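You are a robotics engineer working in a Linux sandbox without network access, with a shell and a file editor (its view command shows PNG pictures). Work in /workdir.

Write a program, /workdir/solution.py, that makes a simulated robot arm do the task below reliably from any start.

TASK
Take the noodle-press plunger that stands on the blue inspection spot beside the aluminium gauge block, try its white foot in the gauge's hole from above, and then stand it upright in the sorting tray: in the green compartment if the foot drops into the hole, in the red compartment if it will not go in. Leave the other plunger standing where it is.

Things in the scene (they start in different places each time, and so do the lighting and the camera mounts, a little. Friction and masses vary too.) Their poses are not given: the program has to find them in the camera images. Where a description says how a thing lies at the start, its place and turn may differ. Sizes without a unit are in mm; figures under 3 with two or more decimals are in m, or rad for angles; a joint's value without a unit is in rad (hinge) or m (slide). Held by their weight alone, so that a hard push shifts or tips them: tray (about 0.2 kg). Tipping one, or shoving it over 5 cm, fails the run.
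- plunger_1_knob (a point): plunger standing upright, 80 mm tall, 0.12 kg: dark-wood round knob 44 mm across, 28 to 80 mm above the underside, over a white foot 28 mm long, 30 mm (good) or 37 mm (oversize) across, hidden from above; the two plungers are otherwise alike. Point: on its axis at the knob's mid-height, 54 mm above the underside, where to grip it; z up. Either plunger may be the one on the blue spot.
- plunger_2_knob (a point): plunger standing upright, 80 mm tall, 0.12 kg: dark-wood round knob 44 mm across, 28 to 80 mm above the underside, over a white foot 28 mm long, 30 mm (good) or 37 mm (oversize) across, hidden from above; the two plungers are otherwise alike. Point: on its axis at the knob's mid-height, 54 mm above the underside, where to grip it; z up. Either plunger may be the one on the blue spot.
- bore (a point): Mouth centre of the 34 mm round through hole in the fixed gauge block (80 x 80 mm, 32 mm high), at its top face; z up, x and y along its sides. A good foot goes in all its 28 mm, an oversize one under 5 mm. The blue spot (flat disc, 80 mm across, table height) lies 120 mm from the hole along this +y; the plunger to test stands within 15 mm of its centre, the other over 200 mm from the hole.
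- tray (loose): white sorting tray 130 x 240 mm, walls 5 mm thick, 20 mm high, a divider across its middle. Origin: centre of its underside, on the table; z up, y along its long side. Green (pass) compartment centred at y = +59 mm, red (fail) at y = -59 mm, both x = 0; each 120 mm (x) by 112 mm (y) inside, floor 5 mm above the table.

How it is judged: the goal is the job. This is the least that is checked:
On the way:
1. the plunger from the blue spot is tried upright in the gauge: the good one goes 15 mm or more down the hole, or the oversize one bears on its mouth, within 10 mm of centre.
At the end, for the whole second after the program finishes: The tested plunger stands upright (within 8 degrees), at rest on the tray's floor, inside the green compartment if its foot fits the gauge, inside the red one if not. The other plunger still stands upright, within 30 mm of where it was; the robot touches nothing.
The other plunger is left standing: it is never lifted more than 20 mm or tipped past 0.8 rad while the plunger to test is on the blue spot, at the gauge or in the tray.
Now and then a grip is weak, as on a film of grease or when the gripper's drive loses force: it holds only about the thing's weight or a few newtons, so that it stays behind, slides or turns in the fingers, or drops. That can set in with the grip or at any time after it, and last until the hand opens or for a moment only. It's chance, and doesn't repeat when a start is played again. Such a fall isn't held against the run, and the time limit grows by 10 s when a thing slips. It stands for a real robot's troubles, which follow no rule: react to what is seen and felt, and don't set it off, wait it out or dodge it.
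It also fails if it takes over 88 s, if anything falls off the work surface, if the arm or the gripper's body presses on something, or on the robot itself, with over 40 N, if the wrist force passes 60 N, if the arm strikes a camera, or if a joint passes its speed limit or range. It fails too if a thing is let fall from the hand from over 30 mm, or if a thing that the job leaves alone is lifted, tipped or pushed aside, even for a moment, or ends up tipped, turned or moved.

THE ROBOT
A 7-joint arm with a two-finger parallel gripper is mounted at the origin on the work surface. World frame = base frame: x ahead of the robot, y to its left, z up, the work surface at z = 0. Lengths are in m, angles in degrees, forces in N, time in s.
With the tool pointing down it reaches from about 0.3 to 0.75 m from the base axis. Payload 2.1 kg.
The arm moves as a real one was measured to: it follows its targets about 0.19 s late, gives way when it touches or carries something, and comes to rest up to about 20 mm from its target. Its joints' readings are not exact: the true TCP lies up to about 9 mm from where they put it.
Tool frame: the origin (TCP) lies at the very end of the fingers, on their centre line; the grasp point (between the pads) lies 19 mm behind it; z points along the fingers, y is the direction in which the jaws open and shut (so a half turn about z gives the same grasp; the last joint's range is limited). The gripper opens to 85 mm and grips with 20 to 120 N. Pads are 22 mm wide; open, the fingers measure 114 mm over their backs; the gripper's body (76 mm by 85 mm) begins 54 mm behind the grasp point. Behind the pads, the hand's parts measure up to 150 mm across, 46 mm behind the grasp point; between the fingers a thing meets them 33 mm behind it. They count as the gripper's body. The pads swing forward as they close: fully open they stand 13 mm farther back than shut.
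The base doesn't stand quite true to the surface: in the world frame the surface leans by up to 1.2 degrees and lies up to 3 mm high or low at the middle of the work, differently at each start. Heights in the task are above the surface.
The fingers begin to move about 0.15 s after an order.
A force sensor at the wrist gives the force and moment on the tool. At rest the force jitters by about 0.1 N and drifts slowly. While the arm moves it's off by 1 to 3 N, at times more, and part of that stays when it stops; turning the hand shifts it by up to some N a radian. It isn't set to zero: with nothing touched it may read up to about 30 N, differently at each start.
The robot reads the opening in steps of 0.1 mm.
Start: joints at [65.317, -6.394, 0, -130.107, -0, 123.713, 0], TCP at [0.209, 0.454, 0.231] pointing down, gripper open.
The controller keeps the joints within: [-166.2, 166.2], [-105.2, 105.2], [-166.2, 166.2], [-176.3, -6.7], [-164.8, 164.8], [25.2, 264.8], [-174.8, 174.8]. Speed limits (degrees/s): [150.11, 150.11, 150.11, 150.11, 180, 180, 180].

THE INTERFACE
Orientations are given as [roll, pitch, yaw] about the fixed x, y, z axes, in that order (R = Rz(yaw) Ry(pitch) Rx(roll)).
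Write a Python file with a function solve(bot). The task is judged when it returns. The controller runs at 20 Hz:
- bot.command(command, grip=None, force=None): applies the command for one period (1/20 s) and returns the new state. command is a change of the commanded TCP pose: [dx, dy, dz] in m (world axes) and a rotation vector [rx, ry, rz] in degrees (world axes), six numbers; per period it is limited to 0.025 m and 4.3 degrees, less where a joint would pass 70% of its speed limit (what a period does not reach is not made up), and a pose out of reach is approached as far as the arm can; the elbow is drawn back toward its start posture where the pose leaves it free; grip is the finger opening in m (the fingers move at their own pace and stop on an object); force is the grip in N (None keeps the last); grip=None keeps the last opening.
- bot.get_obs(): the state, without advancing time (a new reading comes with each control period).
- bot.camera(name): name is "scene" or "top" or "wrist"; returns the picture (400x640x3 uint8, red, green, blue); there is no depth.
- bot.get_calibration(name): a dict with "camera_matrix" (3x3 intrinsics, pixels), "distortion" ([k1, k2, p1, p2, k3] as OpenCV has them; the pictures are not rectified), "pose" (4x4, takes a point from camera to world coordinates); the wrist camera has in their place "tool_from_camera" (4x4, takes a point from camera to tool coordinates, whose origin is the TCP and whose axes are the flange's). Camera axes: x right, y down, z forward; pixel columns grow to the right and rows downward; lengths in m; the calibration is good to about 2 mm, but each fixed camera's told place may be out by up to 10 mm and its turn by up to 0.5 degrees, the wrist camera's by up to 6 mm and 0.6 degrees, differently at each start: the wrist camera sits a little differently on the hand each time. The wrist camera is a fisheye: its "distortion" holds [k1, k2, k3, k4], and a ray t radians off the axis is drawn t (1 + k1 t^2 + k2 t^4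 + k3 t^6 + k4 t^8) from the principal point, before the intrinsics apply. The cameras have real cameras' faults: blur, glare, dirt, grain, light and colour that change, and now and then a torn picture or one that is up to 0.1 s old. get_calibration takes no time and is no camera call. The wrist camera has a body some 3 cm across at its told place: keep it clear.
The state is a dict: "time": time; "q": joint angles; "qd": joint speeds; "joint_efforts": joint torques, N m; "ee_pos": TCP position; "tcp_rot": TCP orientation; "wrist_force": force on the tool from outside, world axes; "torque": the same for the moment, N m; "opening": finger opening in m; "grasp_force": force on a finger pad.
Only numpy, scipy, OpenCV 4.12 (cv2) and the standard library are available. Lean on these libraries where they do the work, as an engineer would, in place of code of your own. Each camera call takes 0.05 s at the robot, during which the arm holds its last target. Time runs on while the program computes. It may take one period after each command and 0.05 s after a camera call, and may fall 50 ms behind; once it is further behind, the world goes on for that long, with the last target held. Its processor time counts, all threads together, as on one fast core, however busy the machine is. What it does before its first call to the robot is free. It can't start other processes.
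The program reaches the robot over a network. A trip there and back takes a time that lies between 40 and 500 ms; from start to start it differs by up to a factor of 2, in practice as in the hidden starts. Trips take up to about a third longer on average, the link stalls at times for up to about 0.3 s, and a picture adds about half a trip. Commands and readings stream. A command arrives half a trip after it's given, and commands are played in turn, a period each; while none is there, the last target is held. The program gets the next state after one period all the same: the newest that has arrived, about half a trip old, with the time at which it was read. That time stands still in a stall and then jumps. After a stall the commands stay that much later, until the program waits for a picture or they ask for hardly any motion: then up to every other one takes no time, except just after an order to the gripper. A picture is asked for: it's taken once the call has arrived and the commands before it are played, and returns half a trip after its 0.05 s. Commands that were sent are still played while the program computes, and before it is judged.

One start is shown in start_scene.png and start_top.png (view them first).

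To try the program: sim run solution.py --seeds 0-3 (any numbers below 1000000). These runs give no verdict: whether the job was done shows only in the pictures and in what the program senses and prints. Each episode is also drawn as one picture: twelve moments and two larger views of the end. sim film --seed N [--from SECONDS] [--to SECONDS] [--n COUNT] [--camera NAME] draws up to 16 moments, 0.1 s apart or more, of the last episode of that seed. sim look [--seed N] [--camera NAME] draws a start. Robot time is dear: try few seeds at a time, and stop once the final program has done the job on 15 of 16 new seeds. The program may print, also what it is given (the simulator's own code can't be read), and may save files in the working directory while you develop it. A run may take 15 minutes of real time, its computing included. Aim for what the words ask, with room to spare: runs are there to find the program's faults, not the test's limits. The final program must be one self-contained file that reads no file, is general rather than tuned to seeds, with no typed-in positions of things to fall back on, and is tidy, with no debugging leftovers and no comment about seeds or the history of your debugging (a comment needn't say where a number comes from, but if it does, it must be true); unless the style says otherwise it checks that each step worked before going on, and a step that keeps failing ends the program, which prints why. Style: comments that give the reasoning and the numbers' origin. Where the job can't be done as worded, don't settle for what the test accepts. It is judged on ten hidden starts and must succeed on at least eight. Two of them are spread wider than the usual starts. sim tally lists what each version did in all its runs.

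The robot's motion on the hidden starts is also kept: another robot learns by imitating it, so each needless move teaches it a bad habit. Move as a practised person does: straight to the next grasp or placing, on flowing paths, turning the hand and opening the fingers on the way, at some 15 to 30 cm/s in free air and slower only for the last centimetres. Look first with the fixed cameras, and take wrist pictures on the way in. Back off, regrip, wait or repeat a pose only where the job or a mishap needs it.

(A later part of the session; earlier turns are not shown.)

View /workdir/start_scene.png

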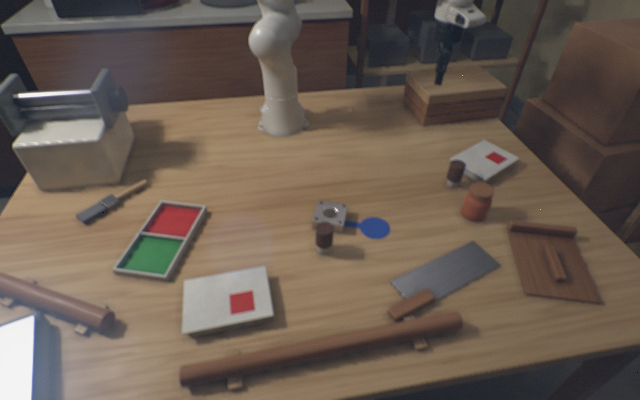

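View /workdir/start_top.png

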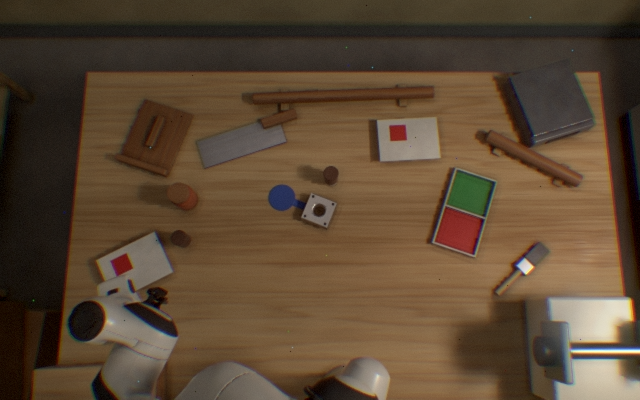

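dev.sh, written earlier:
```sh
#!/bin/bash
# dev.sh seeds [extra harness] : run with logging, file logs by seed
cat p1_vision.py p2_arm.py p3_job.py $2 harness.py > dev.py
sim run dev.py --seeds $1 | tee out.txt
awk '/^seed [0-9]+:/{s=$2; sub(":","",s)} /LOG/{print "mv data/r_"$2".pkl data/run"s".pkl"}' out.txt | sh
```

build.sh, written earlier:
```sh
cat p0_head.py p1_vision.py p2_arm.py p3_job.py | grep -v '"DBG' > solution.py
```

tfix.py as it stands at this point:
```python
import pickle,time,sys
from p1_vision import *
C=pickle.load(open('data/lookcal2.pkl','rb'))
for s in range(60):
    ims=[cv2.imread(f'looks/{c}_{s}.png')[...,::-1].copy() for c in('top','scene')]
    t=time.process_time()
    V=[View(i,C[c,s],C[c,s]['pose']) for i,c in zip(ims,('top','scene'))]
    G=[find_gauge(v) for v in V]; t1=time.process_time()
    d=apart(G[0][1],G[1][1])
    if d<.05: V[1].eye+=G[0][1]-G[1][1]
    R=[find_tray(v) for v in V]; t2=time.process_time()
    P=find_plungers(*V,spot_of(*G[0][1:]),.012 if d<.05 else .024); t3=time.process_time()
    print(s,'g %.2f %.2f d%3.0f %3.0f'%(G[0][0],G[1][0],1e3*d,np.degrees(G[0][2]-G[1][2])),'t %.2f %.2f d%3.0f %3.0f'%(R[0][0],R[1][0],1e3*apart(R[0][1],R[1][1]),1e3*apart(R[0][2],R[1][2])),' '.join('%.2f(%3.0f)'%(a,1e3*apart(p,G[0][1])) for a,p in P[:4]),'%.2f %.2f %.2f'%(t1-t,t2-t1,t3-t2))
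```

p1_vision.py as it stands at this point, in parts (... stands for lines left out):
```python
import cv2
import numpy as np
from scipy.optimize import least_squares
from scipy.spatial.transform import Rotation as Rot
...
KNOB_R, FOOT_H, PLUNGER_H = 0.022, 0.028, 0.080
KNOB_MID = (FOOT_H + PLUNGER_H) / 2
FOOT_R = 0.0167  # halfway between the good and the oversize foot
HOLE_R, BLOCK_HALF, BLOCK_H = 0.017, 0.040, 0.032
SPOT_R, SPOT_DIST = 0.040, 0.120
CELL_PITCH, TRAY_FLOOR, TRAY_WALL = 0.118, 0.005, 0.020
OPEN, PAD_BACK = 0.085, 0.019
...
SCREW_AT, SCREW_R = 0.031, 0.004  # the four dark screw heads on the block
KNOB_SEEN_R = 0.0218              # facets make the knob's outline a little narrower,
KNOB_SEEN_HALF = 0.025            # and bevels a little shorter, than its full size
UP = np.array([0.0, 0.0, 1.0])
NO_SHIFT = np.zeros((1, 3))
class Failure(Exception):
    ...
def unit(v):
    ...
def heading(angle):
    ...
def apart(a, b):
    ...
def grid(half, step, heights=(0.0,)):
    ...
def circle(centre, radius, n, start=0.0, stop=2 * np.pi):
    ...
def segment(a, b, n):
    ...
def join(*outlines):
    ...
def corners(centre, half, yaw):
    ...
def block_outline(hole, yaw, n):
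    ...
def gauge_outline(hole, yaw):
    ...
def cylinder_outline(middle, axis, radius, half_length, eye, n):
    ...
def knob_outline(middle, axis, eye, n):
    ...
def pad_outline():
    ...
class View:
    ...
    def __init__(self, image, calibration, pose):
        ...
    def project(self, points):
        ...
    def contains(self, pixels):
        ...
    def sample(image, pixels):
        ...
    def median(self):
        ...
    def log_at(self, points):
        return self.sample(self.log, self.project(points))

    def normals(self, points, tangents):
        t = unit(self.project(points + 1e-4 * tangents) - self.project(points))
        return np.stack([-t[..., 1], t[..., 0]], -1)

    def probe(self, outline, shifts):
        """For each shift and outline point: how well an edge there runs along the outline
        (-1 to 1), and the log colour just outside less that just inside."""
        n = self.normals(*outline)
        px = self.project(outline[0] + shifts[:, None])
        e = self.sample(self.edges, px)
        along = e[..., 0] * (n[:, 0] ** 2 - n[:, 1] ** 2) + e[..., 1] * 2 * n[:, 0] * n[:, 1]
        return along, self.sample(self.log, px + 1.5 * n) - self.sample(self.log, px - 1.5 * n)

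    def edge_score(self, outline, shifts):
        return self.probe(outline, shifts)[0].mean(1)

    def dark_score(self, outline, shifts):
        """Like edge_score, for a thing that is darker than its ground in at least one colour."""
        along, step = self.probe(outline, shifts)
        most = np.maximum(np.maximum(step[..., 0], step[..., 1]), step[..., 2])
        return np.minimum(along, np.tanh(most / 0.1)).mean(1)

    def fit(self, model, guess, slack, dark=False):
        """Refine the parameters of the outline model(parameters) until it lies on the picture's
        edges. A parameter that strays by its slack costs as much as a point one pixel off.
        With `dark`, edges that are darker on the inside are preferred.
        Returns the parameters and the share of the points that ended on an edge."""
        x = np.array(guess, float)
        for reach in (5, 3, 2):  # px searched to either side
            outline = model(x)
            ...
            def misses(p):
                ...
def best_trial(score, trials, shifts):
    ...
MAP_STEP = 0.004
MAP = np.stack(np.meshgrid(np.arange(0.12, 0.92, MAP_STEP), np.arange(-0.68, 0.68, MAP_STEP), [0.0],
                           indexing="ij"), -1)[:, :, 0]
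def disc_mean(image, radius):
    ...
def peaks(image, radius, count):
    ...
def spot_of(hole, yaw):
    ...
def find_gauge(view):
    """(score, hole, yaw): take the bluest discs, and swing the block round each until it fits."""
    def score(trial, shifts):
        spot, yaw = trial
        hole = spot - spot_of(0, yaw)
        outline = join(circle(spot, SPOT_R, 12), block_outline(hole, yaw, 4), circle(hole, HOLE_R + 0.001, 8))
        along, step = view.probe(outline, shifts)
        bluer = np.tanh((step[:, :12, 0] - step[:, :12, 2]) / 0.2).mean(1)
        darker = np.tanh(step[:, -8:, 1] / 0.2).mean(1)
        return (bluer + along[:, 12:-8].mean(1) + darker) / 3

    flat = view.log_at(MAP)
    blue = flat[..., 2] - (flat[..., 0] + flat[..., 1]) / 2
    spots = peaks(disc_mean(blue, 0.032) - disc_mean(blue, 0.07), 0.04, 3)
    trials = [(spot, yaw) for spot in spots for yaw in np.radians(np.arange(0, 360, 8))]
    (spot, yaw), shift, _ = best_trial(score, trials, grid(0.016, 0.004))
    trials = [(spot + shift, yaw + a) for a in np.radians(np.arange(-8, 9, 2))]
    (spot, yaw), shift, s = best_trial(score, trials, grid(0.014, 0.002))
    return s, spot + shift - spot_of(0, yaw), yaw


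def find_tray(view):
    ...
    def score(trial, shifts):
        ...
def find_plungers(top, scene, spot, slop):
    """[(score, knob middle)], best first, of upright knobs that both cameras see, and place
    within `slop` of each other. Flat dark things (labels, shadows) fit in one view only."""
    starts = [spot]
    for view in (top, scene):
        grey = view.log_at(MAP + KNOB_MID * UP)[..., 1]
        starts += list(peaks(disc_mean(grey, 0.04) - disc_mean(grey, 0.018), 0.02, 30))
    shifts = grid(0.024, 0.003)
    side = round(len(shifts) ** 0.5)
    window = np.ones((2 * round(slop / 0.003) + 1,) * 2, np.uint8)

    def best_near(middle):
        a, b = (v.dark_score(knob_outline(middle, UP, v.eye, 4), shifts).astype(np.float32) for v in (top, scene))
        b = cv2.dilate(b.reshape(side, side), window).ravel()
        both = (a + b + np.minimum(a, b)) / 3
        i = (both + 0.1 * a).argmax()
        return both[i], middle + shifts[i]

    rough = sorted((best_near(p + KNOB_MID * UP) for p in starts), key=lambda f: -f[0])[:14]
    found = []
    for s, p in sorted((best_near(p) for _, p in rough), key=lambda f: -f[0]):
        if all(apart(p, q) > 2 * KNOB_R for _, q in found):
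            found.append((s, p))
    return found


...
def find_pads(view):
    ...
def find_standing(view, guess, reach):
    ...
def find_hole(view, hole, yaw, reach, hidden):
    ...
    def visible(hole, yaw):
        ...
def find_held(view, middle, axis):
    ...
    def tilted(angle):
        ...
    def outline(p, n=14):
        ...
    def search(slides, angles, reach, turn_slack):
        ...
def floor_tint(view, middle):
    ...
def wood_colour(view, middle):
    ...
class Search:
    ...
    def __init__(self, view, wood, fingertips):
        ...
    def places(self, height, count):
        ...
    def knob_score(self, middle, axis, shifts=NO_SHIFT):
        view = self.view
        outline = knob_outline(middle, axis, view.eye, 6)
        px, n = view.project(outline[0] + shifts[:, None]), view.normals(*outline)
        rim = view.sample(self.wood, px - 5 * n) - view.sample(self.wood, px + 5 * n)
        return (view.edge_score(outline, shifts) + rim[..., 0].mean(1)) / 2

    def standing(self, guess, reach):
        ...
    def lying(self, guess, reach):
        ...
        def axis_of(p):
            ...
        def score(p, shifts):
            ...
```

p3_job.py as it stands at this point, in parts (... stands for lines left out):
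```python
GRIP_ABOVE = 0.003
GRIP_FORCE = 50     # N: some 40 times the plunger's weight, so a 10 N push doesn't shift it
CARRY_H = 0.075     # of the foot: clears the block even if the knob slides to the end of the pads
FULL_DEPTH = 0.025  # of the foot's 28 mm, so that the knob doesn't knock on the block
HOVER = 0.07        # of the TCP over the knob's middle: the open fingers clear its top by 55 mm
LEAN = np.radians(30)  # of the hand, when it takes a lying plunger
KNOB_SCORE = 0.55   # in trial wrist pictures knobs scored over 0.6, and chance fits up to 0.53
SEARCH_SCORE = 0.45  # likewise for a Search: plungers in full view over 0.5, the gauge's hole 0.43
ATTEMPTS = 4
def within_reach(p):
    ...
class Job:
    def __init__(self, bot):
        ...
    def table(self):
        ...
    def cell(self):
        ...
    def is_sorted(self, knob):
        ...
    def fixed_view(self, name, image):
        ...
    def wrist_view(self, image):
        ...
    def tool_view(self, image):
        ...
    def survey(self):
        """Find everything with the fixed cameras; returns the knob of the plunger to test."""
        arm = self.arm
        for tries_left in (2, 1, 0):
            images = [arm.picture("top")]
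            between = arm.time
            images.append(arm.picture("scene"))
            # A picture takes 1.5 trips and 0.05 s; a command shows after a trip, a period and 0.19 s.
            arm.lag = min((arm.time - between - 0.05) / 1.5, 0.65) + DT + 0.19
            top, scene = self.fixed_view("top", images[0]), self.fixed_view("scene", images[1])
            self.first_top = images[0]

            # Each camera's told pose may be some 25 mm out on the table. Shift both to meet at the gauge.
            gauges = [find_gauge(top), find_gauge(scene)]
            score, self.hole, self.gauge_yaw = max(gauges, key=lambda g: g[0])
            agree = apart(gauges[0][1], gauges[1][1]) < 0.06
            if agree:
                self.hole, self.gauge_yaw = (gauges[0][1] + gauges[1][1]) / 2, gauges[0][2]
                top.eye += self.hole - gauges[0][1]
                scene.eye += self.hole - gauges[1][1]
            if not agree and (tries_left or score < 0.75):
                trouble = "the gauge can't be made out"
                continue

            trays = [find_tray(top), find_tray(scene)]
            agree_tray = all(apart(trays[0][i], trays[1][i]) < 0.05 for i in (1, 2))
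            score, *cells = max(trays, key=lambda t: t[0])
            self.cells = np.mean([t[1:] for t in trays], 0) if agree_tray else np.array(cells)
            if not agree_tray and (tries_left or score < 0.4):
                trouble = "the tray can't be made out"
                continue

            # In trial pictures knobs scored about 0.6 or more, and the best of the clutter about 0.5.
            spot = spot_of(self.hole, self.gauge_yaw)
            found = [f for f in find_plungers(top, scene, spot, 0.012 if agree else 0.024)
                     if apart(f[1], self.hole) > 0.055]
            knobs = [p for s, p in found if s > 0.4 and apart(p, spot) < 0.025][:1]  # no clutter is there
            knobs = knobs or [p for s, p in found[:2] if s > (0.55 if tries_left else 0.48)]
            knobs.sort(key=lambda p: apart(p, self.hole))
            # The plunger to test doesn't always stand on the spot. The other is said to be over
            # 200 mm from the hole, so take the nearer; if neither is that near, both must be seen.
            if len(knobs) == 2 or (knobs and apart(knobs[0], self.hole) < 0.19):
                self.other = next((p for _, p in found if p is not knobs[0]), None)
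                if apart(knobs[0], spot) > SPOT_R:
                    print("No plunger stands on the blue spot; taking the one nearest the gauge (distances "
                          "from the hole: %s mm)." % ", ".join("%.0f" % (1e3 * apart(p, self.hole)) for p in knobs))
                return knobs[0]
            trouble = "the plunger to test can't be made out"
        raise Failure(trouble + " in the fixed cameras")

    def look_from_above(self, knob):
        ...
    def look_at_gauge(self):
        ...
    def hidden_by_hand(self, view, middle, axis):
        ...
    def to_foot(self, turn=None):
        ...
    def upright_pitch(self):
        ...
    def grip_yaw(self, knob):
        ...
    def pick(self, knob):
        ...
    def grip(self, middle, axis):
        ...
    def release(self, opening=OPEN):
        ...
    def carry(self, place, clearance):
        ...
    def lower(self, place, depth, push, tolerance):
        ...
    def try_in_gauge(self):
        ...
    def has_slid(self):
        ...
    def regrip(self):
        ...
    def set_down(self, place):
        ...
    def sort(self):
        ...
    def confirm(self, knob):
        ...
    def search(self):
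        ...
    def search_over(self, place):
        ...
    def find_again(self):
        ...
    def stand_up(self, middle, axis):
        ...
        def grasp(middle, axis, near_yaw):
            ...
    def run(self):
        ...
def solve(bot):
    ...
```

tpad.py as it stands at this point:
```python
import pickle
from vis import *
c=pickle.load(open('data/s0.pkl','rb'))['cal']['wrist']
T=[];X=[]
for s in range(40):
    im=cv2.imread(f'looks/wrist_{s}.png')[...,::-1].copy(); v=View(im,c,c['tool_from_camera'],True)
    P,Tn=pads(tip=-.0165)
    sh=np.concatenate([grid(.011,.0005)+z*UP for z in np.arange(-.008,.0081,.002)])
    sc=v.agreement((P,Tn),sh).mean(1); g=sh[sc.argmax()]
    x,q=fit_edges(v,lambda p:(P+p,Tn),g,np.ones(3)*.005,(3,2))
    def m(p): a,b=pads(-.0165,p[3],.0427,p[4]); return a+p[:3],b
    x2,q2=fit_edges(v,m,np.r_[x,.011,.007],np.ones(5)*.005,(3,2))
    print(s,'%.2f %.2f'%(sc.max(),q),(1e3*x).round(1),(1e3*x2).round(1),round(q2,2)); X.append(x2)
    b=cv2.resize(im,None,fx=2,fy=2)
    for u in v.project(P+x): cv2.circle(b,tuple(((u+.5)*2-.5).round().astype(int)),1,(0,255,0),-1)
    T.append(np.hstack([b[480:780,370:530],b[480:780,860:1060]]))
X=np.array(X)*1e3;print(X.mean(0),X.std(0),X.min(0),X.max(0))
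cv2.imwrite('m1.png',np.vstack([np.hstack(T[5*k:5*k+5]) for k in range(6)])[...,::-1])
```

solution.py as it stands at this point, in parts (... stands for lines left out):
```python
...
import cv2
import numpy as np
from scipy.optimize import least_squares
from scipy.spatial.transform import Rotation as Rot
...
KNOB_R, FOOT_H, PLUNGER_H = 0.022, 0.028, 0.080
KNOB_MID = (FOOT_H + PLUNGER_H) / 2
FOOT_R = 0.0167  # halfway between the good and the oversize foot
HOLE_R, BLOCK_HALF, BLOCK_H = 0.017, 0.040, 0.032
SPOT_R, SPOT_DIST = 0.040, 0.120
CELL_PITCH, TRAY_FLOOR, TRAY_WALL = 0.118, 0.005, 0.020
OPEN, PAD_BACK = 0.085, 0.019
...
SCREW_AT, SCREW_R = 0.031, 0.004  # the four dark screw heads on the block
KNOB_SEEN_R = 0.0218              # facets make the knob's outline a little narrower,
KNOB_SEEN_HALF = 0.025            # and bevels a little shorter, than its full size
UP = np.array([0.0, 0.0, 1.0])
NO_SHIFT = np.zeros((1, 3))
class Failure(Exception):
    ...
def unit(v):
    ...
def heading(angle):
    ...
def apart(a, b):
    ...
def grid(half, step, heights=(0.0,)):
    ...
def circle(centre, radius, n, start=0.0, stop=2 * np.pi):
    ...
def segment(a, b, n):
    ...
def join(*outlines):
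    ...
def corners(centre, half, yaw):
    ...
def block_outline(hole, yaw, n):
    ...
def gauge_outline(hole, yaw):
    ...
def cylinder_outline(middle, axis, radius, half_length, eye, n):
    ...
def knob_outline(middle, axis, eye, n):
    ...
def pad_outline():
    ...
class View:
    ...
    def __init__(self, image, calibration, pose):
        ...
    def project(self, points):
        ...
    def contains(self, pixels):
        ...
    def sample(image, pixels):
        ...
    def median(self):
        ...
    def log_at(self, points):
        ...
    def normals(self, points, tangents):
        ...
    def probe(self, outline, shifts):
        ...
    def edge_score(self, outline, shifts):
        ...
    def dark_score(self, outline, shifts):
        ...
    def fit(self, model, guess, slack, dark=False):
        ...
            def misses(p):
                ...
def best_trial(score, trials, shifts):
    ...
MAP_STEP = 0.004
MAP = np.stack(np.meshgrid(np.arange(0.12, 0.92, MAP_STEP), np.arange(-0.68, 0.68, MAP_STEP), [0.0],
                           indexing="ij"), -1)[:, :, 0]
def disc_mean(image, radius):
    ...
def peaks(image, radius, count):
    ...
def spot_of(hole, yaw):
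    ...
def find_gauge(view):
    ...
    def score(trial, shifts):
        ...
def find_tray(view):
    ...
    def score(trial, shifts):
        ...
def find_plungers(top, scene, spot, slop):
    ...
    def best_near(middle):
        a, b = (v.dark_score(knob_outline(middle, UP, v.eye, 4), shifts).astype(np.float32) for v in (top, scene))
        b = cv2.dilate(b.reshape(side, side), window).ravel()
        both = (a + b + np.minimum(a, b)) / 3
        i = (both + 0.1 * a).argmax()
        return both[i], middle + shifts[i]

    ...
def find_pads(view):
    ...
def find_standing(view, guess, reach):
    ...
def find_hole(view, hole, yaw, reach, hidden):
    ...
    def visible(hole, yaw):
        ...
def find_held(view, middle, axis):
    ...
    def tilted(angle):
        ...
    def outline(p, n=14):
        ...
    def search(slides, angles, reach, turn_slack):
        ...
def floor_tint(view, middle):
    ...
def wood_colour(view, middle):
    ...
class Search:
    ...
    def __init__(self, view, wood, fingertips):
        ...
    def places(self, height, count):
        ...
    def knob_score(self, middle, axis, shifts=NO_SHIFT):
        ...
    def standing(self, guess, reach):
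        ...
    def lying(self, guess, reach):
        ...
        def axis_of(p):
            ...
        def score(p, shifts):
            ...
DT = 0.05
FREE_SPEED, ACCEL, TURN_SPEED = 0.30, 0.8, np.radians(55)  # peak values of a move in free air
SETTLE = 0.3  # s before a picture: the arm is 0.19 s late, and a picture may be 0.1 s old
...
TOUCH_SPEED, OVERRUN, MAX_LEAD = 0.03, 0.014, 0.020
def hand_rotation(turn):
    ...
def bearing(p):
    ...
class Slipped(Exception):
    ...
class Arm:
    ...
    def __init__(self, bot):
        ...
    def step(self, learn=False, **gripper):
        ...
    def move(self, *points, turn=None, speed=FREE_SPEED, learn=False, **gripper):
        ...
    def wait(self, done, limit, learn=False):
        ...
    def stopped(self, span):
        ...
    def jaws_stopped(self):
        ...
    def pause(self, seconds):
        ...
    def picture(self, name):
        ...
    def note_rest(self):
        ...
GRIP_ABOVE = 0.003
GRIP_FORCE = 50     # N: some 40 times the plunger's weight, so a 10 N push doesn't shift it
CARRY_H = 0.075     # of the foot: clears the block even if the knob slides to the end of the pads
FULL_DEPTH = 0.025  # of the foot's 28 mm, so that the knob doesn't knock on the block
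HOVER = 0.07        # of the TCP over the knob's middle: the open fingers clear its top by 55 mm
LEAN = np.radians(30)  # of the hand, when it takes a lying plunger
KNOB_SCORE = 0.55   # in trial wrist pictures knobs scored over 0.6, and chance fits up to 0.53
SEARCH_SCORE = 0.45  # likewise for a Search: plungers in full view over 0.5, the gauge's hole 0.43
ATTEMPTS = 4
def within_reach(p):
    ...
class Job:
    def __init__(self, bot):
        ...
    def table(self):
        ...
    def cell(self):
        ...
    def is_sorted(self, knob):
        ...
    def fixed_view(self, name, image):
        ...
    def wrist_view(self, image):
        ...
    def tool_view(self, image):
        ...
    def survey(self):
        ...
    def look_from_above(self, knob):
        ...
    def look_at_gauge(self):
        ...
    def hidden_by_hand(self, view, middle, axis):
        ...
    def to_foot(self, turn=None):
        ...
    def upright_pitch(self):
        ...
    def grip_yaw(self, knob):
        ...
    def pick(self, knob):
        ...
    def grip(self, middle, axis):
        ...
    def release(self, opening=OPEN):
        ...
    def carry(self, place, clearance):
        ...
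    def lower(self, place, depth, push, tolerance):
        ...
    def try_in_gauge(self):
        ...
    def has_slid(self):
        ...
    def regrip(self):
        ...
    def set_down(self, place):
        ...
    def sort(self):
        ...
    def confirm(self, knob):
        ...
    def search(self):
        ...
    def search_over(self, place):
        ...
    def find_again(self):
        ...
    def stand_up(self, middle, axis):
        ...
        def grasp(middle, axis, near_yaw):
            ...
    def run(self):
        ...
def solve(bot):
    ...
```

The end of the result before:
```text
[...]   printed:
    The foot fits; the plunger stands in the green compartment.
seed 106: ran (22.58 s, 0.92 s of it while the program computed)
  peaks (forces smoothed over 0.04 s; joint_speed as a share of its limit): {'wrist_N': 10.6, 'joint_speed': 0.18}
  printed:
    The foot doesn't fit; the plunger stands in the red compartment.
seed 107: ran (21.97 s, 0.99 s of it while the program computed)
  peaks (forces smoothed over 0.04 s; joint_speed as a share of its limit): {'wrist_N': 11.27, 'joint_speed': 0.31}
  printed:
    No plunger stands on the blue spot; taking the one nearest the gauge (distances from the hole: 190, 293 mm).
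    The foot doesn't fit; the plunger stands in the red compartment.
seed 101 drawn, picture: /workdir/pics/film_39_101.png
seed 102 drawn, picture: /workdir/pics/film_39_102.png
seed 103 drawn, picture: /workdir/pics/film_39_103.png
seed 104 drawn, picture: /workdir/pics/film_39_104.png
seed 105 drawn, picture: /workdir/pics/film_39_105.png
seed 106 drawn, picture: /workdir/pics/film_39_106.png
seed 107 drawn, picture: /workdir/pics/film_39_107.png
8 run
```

```bash
cd /workdir; ./dev.sh 100 >/dev/null; cat > tsv.py <<'E'
import pickle,sys
from p1_vision import *
d=pickle.load(open(f'data/run{sys.argv[1]}.pkl','rb')); ims=[p[1] for p in d['pics'][:2]]
V=[View(i,d['cal'][c],d['cal'][c]['pose']) for i,c in zip(ims,('top','scene'))]
G=[find_gauge(v) for v in V]; print(G); h=(G[0][1]+G[1][1])/2
for v,g in zip(V,G): v.eye+=h-g[1]
P=find_plungers(*V,spot_of(h,G[0][2]),.012)
for s,p in P[:5]: print(round(s,2),p,apart(p,h),[v.dark_score(knob_outline(p,UP,v.eye,4),grid(.021,.003)).max().round(2) for v in V],[v.edge_score(knob_outline(p,UP,v.eye,4),grid(.021,.003)).max().round(2) for v in V])
R=[]
for v,im in zip(V,ims):
    b=cv2.resize(im,None,fx=3,fy=3,interpolation=cv2.INTER_CUBIC)
    for a,p in P[:3]:
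        for u in v.project(knob_outline(p,UP,v.eye,5)[0]): cv2.circle(b,tuple(((u+.5)*3-.5).round().astype(int)),1,(0,255,0),-1)
    R.append(b[300:950,300:1700,::-1])
cv2.imwrite('m1.png',np.vstack(R))
E
python3 tsv.py 100
```

View /workdir/m1.png

```text
[(np.float64(0.9732859889867965), array([ 0.58840969, -0.00176577,  0.032     ]), np.float64(5.724679946541401)), (np.float64(0.9683665401046971), array([0.59440969, 0.01823423, 0.032     ]), np.float64(5.724679946541401))]
0.85 [0.542 0.322 0.054] 0.31763229792707565 [np.float64(0.88), np.float64(0.83)] [np.float64(0.88), np.float64(0.83)]
0.47 [ 0.744 -0.155  0.054] 0.22344846512892558 [np.float64(0.59), np.float64(0.43)] [np.float64(0.59), np.float64(0.48)]
0.42 [0.57  0.209 0.054] 0.2019041103452808 [np.float64(0.74), np.float64(0.29)] [np.float64(0.74), np.float64(0.77)]
0.33 [0.096 0.678 0.054] 0.8330767959669255 [np.float64(0.56), np.float64(0.22)] [np.float64(0.59), np.float64(0.25)]
0.32 [0.582 0.01  0.054] 0.009573932466861626 [np.float64(0.53), np.float64(0.21)] [np.float64(0.62), np.float64(0.42)]
```

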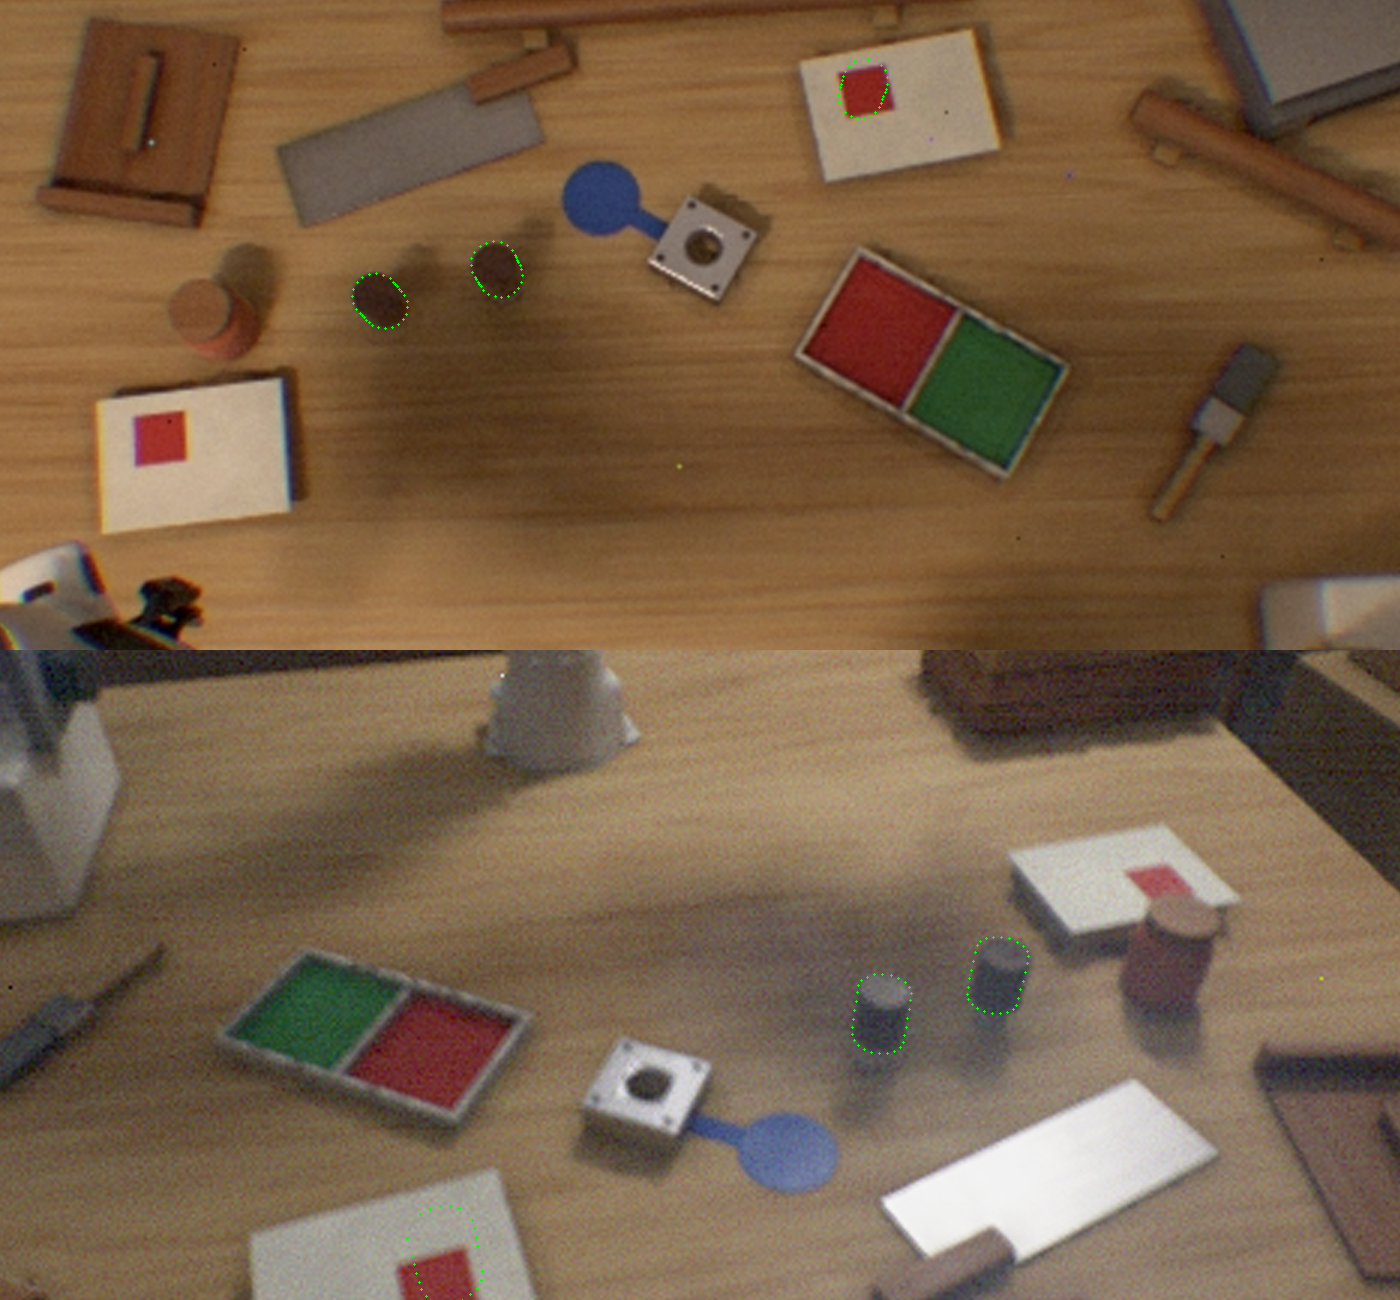

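```bash
cd /workdir; cat > tvar.py <<'E'
import pickle,sys,glob,inspect
import p1_vision as pv
from p1_vision import *
src=inspect.getsource(find_plungers)
old="a, b = (v.dark_score(knob_outline(middle, UP, v.eye, 4), shifts).astype(np.float32) for v in (top, scene))"
new="a, b = (F(v,knob_outline(middle, UP, v.eye, 4), shifts).astype(np.float32) for F,v in zip(FS,(top, scene)))"
assert old in src; exec(src.replace(old,new),pv.__dict__)
D,E=View.dark_score,View.edge_score; A=lambda *a:(D(*a)+E(*a))/2
pv.FS={'de':(D,E),'ee':(E,E),'aa':(A,A),'dd':(D,D)}[sys.argv[1]]
C=pickle.load(open('data/lookcal2.pkl','rb')); S=[]
for s in range(60): S.append((s,[cv2.imread(f'looks/{c}_{s}.png')[...,::-1].copy() for c in('top','scene')],[C[c,s] for c in('top','scene')]))
for f in sorted(glob.glob('data/run*.pkl')):
    d=pickle.load(open(f,'rb')); S.append((f[5:-4],[p[1] for p in d['pics'][:2]],[d['cal'][c] for c in('top','scene')]))
o=[]
for s,ims,cal in S:
    V=[View(i,c,c['pose']) for i,c in zip(ims,cal)]; G=[find_gauge(v) for v in V]; h=(G[0][1]+G[1][1])/2
    for v,g in zip(V,G): v.eye+=h-g[1]
    P=[f for f in pv.find_plungers(*V,spot_of(h,G[0][2]),.012) if apart(f[1],h)>.055]
    o.append([f[0] for f in P[:3]])
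    if P[1][0]-P[2][0]<.15: print(s,['%.2f(%.0f)'%(a,1e3*apart(p,h)) for a,p in P[:3]])
o=np.array(o); print(sys.argv[1],np.sort(o[:,1])[:8].round(2),np.sort(o[:,2])[-8:].round(2))
E
export OMP_NUM_THREADS=1; for v in de ee aa dd; do python3 tvar.py $v > o_$v.txt & done; wait; cat o_*.txt; rm o_*.txt
```

```text
17 ['0.73(106)', '0.59(350)', '0.49(333)']
run100 ['0.85(318)', '0.59(202)', '0.49(223)']
aa [0.59 0.59 0.66 0.7  0.7  0.71 0.71 0.72] [0.52 0.53 0.53 0.53 0.53 0.54 0.54 0.55]
17 ['0.73(106)', '0.49(333)', '0.46(349)']
43 ['0.80(342)', '0.58(225)', '0.45(331)']
run100 ['0.85(318)', '0.47(223)', '0.42(202)']
dd [0.47 0.49 0.58 0.62 0.7  0.71 0.71 0.71] [0.52 0.53 0.53 0.53 0.53 0.54 0.54 0.55]
17 ['0.73(106)', '0.63(349)', '0.49(333)']
de [0.63 0.69 0.7  0.71 0.71 0.71 0.71 0.72] [0.53 0.53 0.53 0.54 0.54 0.54 0.55 0.57]
ee [0.69 0.7  0.7  0.71 0.71 0.72 0.73 0.74] [0.54 0.54 0.55 0.55 0.55 0.55 0.56 0.57]
```

```bash
cd /workdir; python3 - <<'E'
def rep(a,b):
    global s
    assert a in s,a
    s=s.replace(a,b)
def between(a,b,new):
    global s
    i=s.index(a);j=s.index(b,i); s=s[:i]+new+s[j:]
s=open('p1_vision.py').read()
between("    def probe(","    def fit(",'''    def edge_score(self, outline, shifts):
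        """For each shift of the outline, how well the picture's edges run along it (-1 to 1)."""
        nx, ny = self.normals(*outline).T
        e = self.sample(self.edges, self.project(outline[0] + shifts[:, None]))
        return (e[..., 0] * (nx * nx - ny * ny) + e[..., 1] * 2 * nx * ny).mean(1)

    def step_across(self, image, outline, shifts, gap):
        """For each shift and outline point, the image `gap` pixels outside less that as far inside."""
        px, n = self.project(outline[0] + shifts[:, None]), gap * self.normals(*outline)
        return self.sample(image, px + n) - self.sample(image, px - n)

''')
between("        outline = join(circle(spot","    flat = view.log_at(MAP)",'''        rim = view.step_across(view.log, circle(spot, SPOT_R, 12), shifts, 1.5)
        mouth = view.step_across(view.log, circle(hole, HOLE_R + 0.001, 8), shifts, 1.5)
        bluer = np.tanh((rim[..., 0] - rim[..., 2]) / 0.2).mean(1)
        darker = np.tanh(mouth[..., 1] / 0.2).mean(1)
        return (bluer + view.edge_score(block_outline(hole, yaw, 4), shifts) + darker) / 3

''')
rep("v.dark_score(","v.edge_score(")
rep('''Flat dark things (labels, shadows) fit in one view only."""''','''Flat things (labels, shadows) fit in one view only. The score
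    is by shape, not darkness, since a knob's top may glint."""''')
rep('''        px, n = view.project(outline[0] + shifts[:, None]), view.normals(*outline)
        rim = view.sample(self.wood, px - 5 * n) - view.sample(self.wood, px + 5 * n)
        return (view.edge_score(outline, shifts) + rim[..., 0].mean(1)) / 2
''','''        woodier_inside = -view.step_across(self.wood, outline, shifts, 5)[..., 0].mean(1)
        return (view.edge_score(outline, shifts) + woodier_inside) / 2
''')
open('p1_vision.py','w').write(s)
s=open('p3_job.py').read()
rep("knobs scored about 0.6 or more, and the best of the clutter about 0.5.","knobs scored over 0.65, and the clutter under 0.58.")
rep("if s > 0.4 and apart(p, spot)","if s > 0.5 and apart(p, spot)")
rep("(0.55 if tries_left else 0.48)","(0.62 if tries_left else 0.58)")
open('p3_job.py','w').write(s)
E
sh build.sh
for s in $(seq 200 259); do for c in top scene; do p=$(sim look --seed $s --camera $c | sed 's/picture: //'); mv $p looks/${c}_$s.png; done; done
sed -e 's/range(60)/range(200,260)/; s/lookcal.pkl/lookcalb.pkl/; /elif c<.6/d' lookcal.py > l2.py; python3 l2.py; sed -e 's/lookcal.pkl/lookcalb.pkl/; s/lookcal2/lookcalb2/' fixcal.py > f2.py; python3 f2.py
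cat > tsurvey.py <<'E'
import pickle,io,contextlib
from solution import *
import solution
C={**pickle.load(open('data/lookcal2.pkl','rb')),**pickle.load(open('data/lookcalb2.pkl','rb'))}
s0=pickle.load(open('data/s0.pkl','rb'))
class B:
    def __init__(s,k): s.k=k; s.n=0
    def get_obs(s): return dict(s0['obs'],time=.35*s.n)
    def get_calibration(s,n): return C.get((n,s.k),s0['cal'][n])
    def camera(s,n): s.n+=1; return cv2.imread(f'looks/{n}_{s.k}.png')[...,::-1].copy()
fp=solution.find_plungers; last=[]
def spy(*a): last[:]=[fp(*a)]; return last[0]
solution.find_plungers=spy
T=[];on=near=far=0;sc=[]
for k in [*range(60),*range(200,260)]:
    b=B(k); j=Job(b)
    try:
        with contextlib.redirect_stdout(io.StringIO()): p=j.survey()
    except Failure as e: print(k,e); continue
    f=[x[0] for x in last[0] if apart(x[1],j.hole)>.055]; sc.append(f[:3])
    if b.n>2 or f[1]<.65 or f[2]>.58: print(k,'pics',b.n,np.round(f[:3],2))
    d=apart(p,spot_of(j.hole,j.gauge_yaw)); on+=d<.04; near+=d>=.04 and apart(p,j.hole)<.2; far+=apart(p,j.hole)>=.2
    if k<200: continue
    im=b.camera('top'); v=j.fixed_view('top',im)
    def dot(p,c,r=3): cv2.circle(im,tuple(v.project(p).round().astype(int)),r,c,2)
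    dot(j.hole,(255,255,0)); dot(j.cells[0],(255,255,255)); dot(j.cells[1],(0,0,0)); dot(p,(0,255,0),15); dot(j.other,(255,0,255),15)
    i=im[110:310,150:530].copy(); cv2.putText(i,str(k),(5,20),0,.7,(255,255,255),2); T.append(cv2.resize(i[...,::-1],None,fx=.85,fy=.85))
print(on,near,far)
T+=[T[0]*0]*(-len(T)%6); cv2.imwrite('m1.png',np.vstack([np.hstack(T[k:k+6]) for k in range(0,len(T),6)]))
E
OMP_NUM_THREADS=1 python3 tsurvey.py
```

View /workdir/m1.png

```text
203 pics 6 [0.9  0.78 0.51]
204 pics 2 [0.88 0.61 0.52]
209 pics 6 [0.9  0.81 0.45]
247 pics 6 [0.78 0.75 0.49]
70 27 23
```

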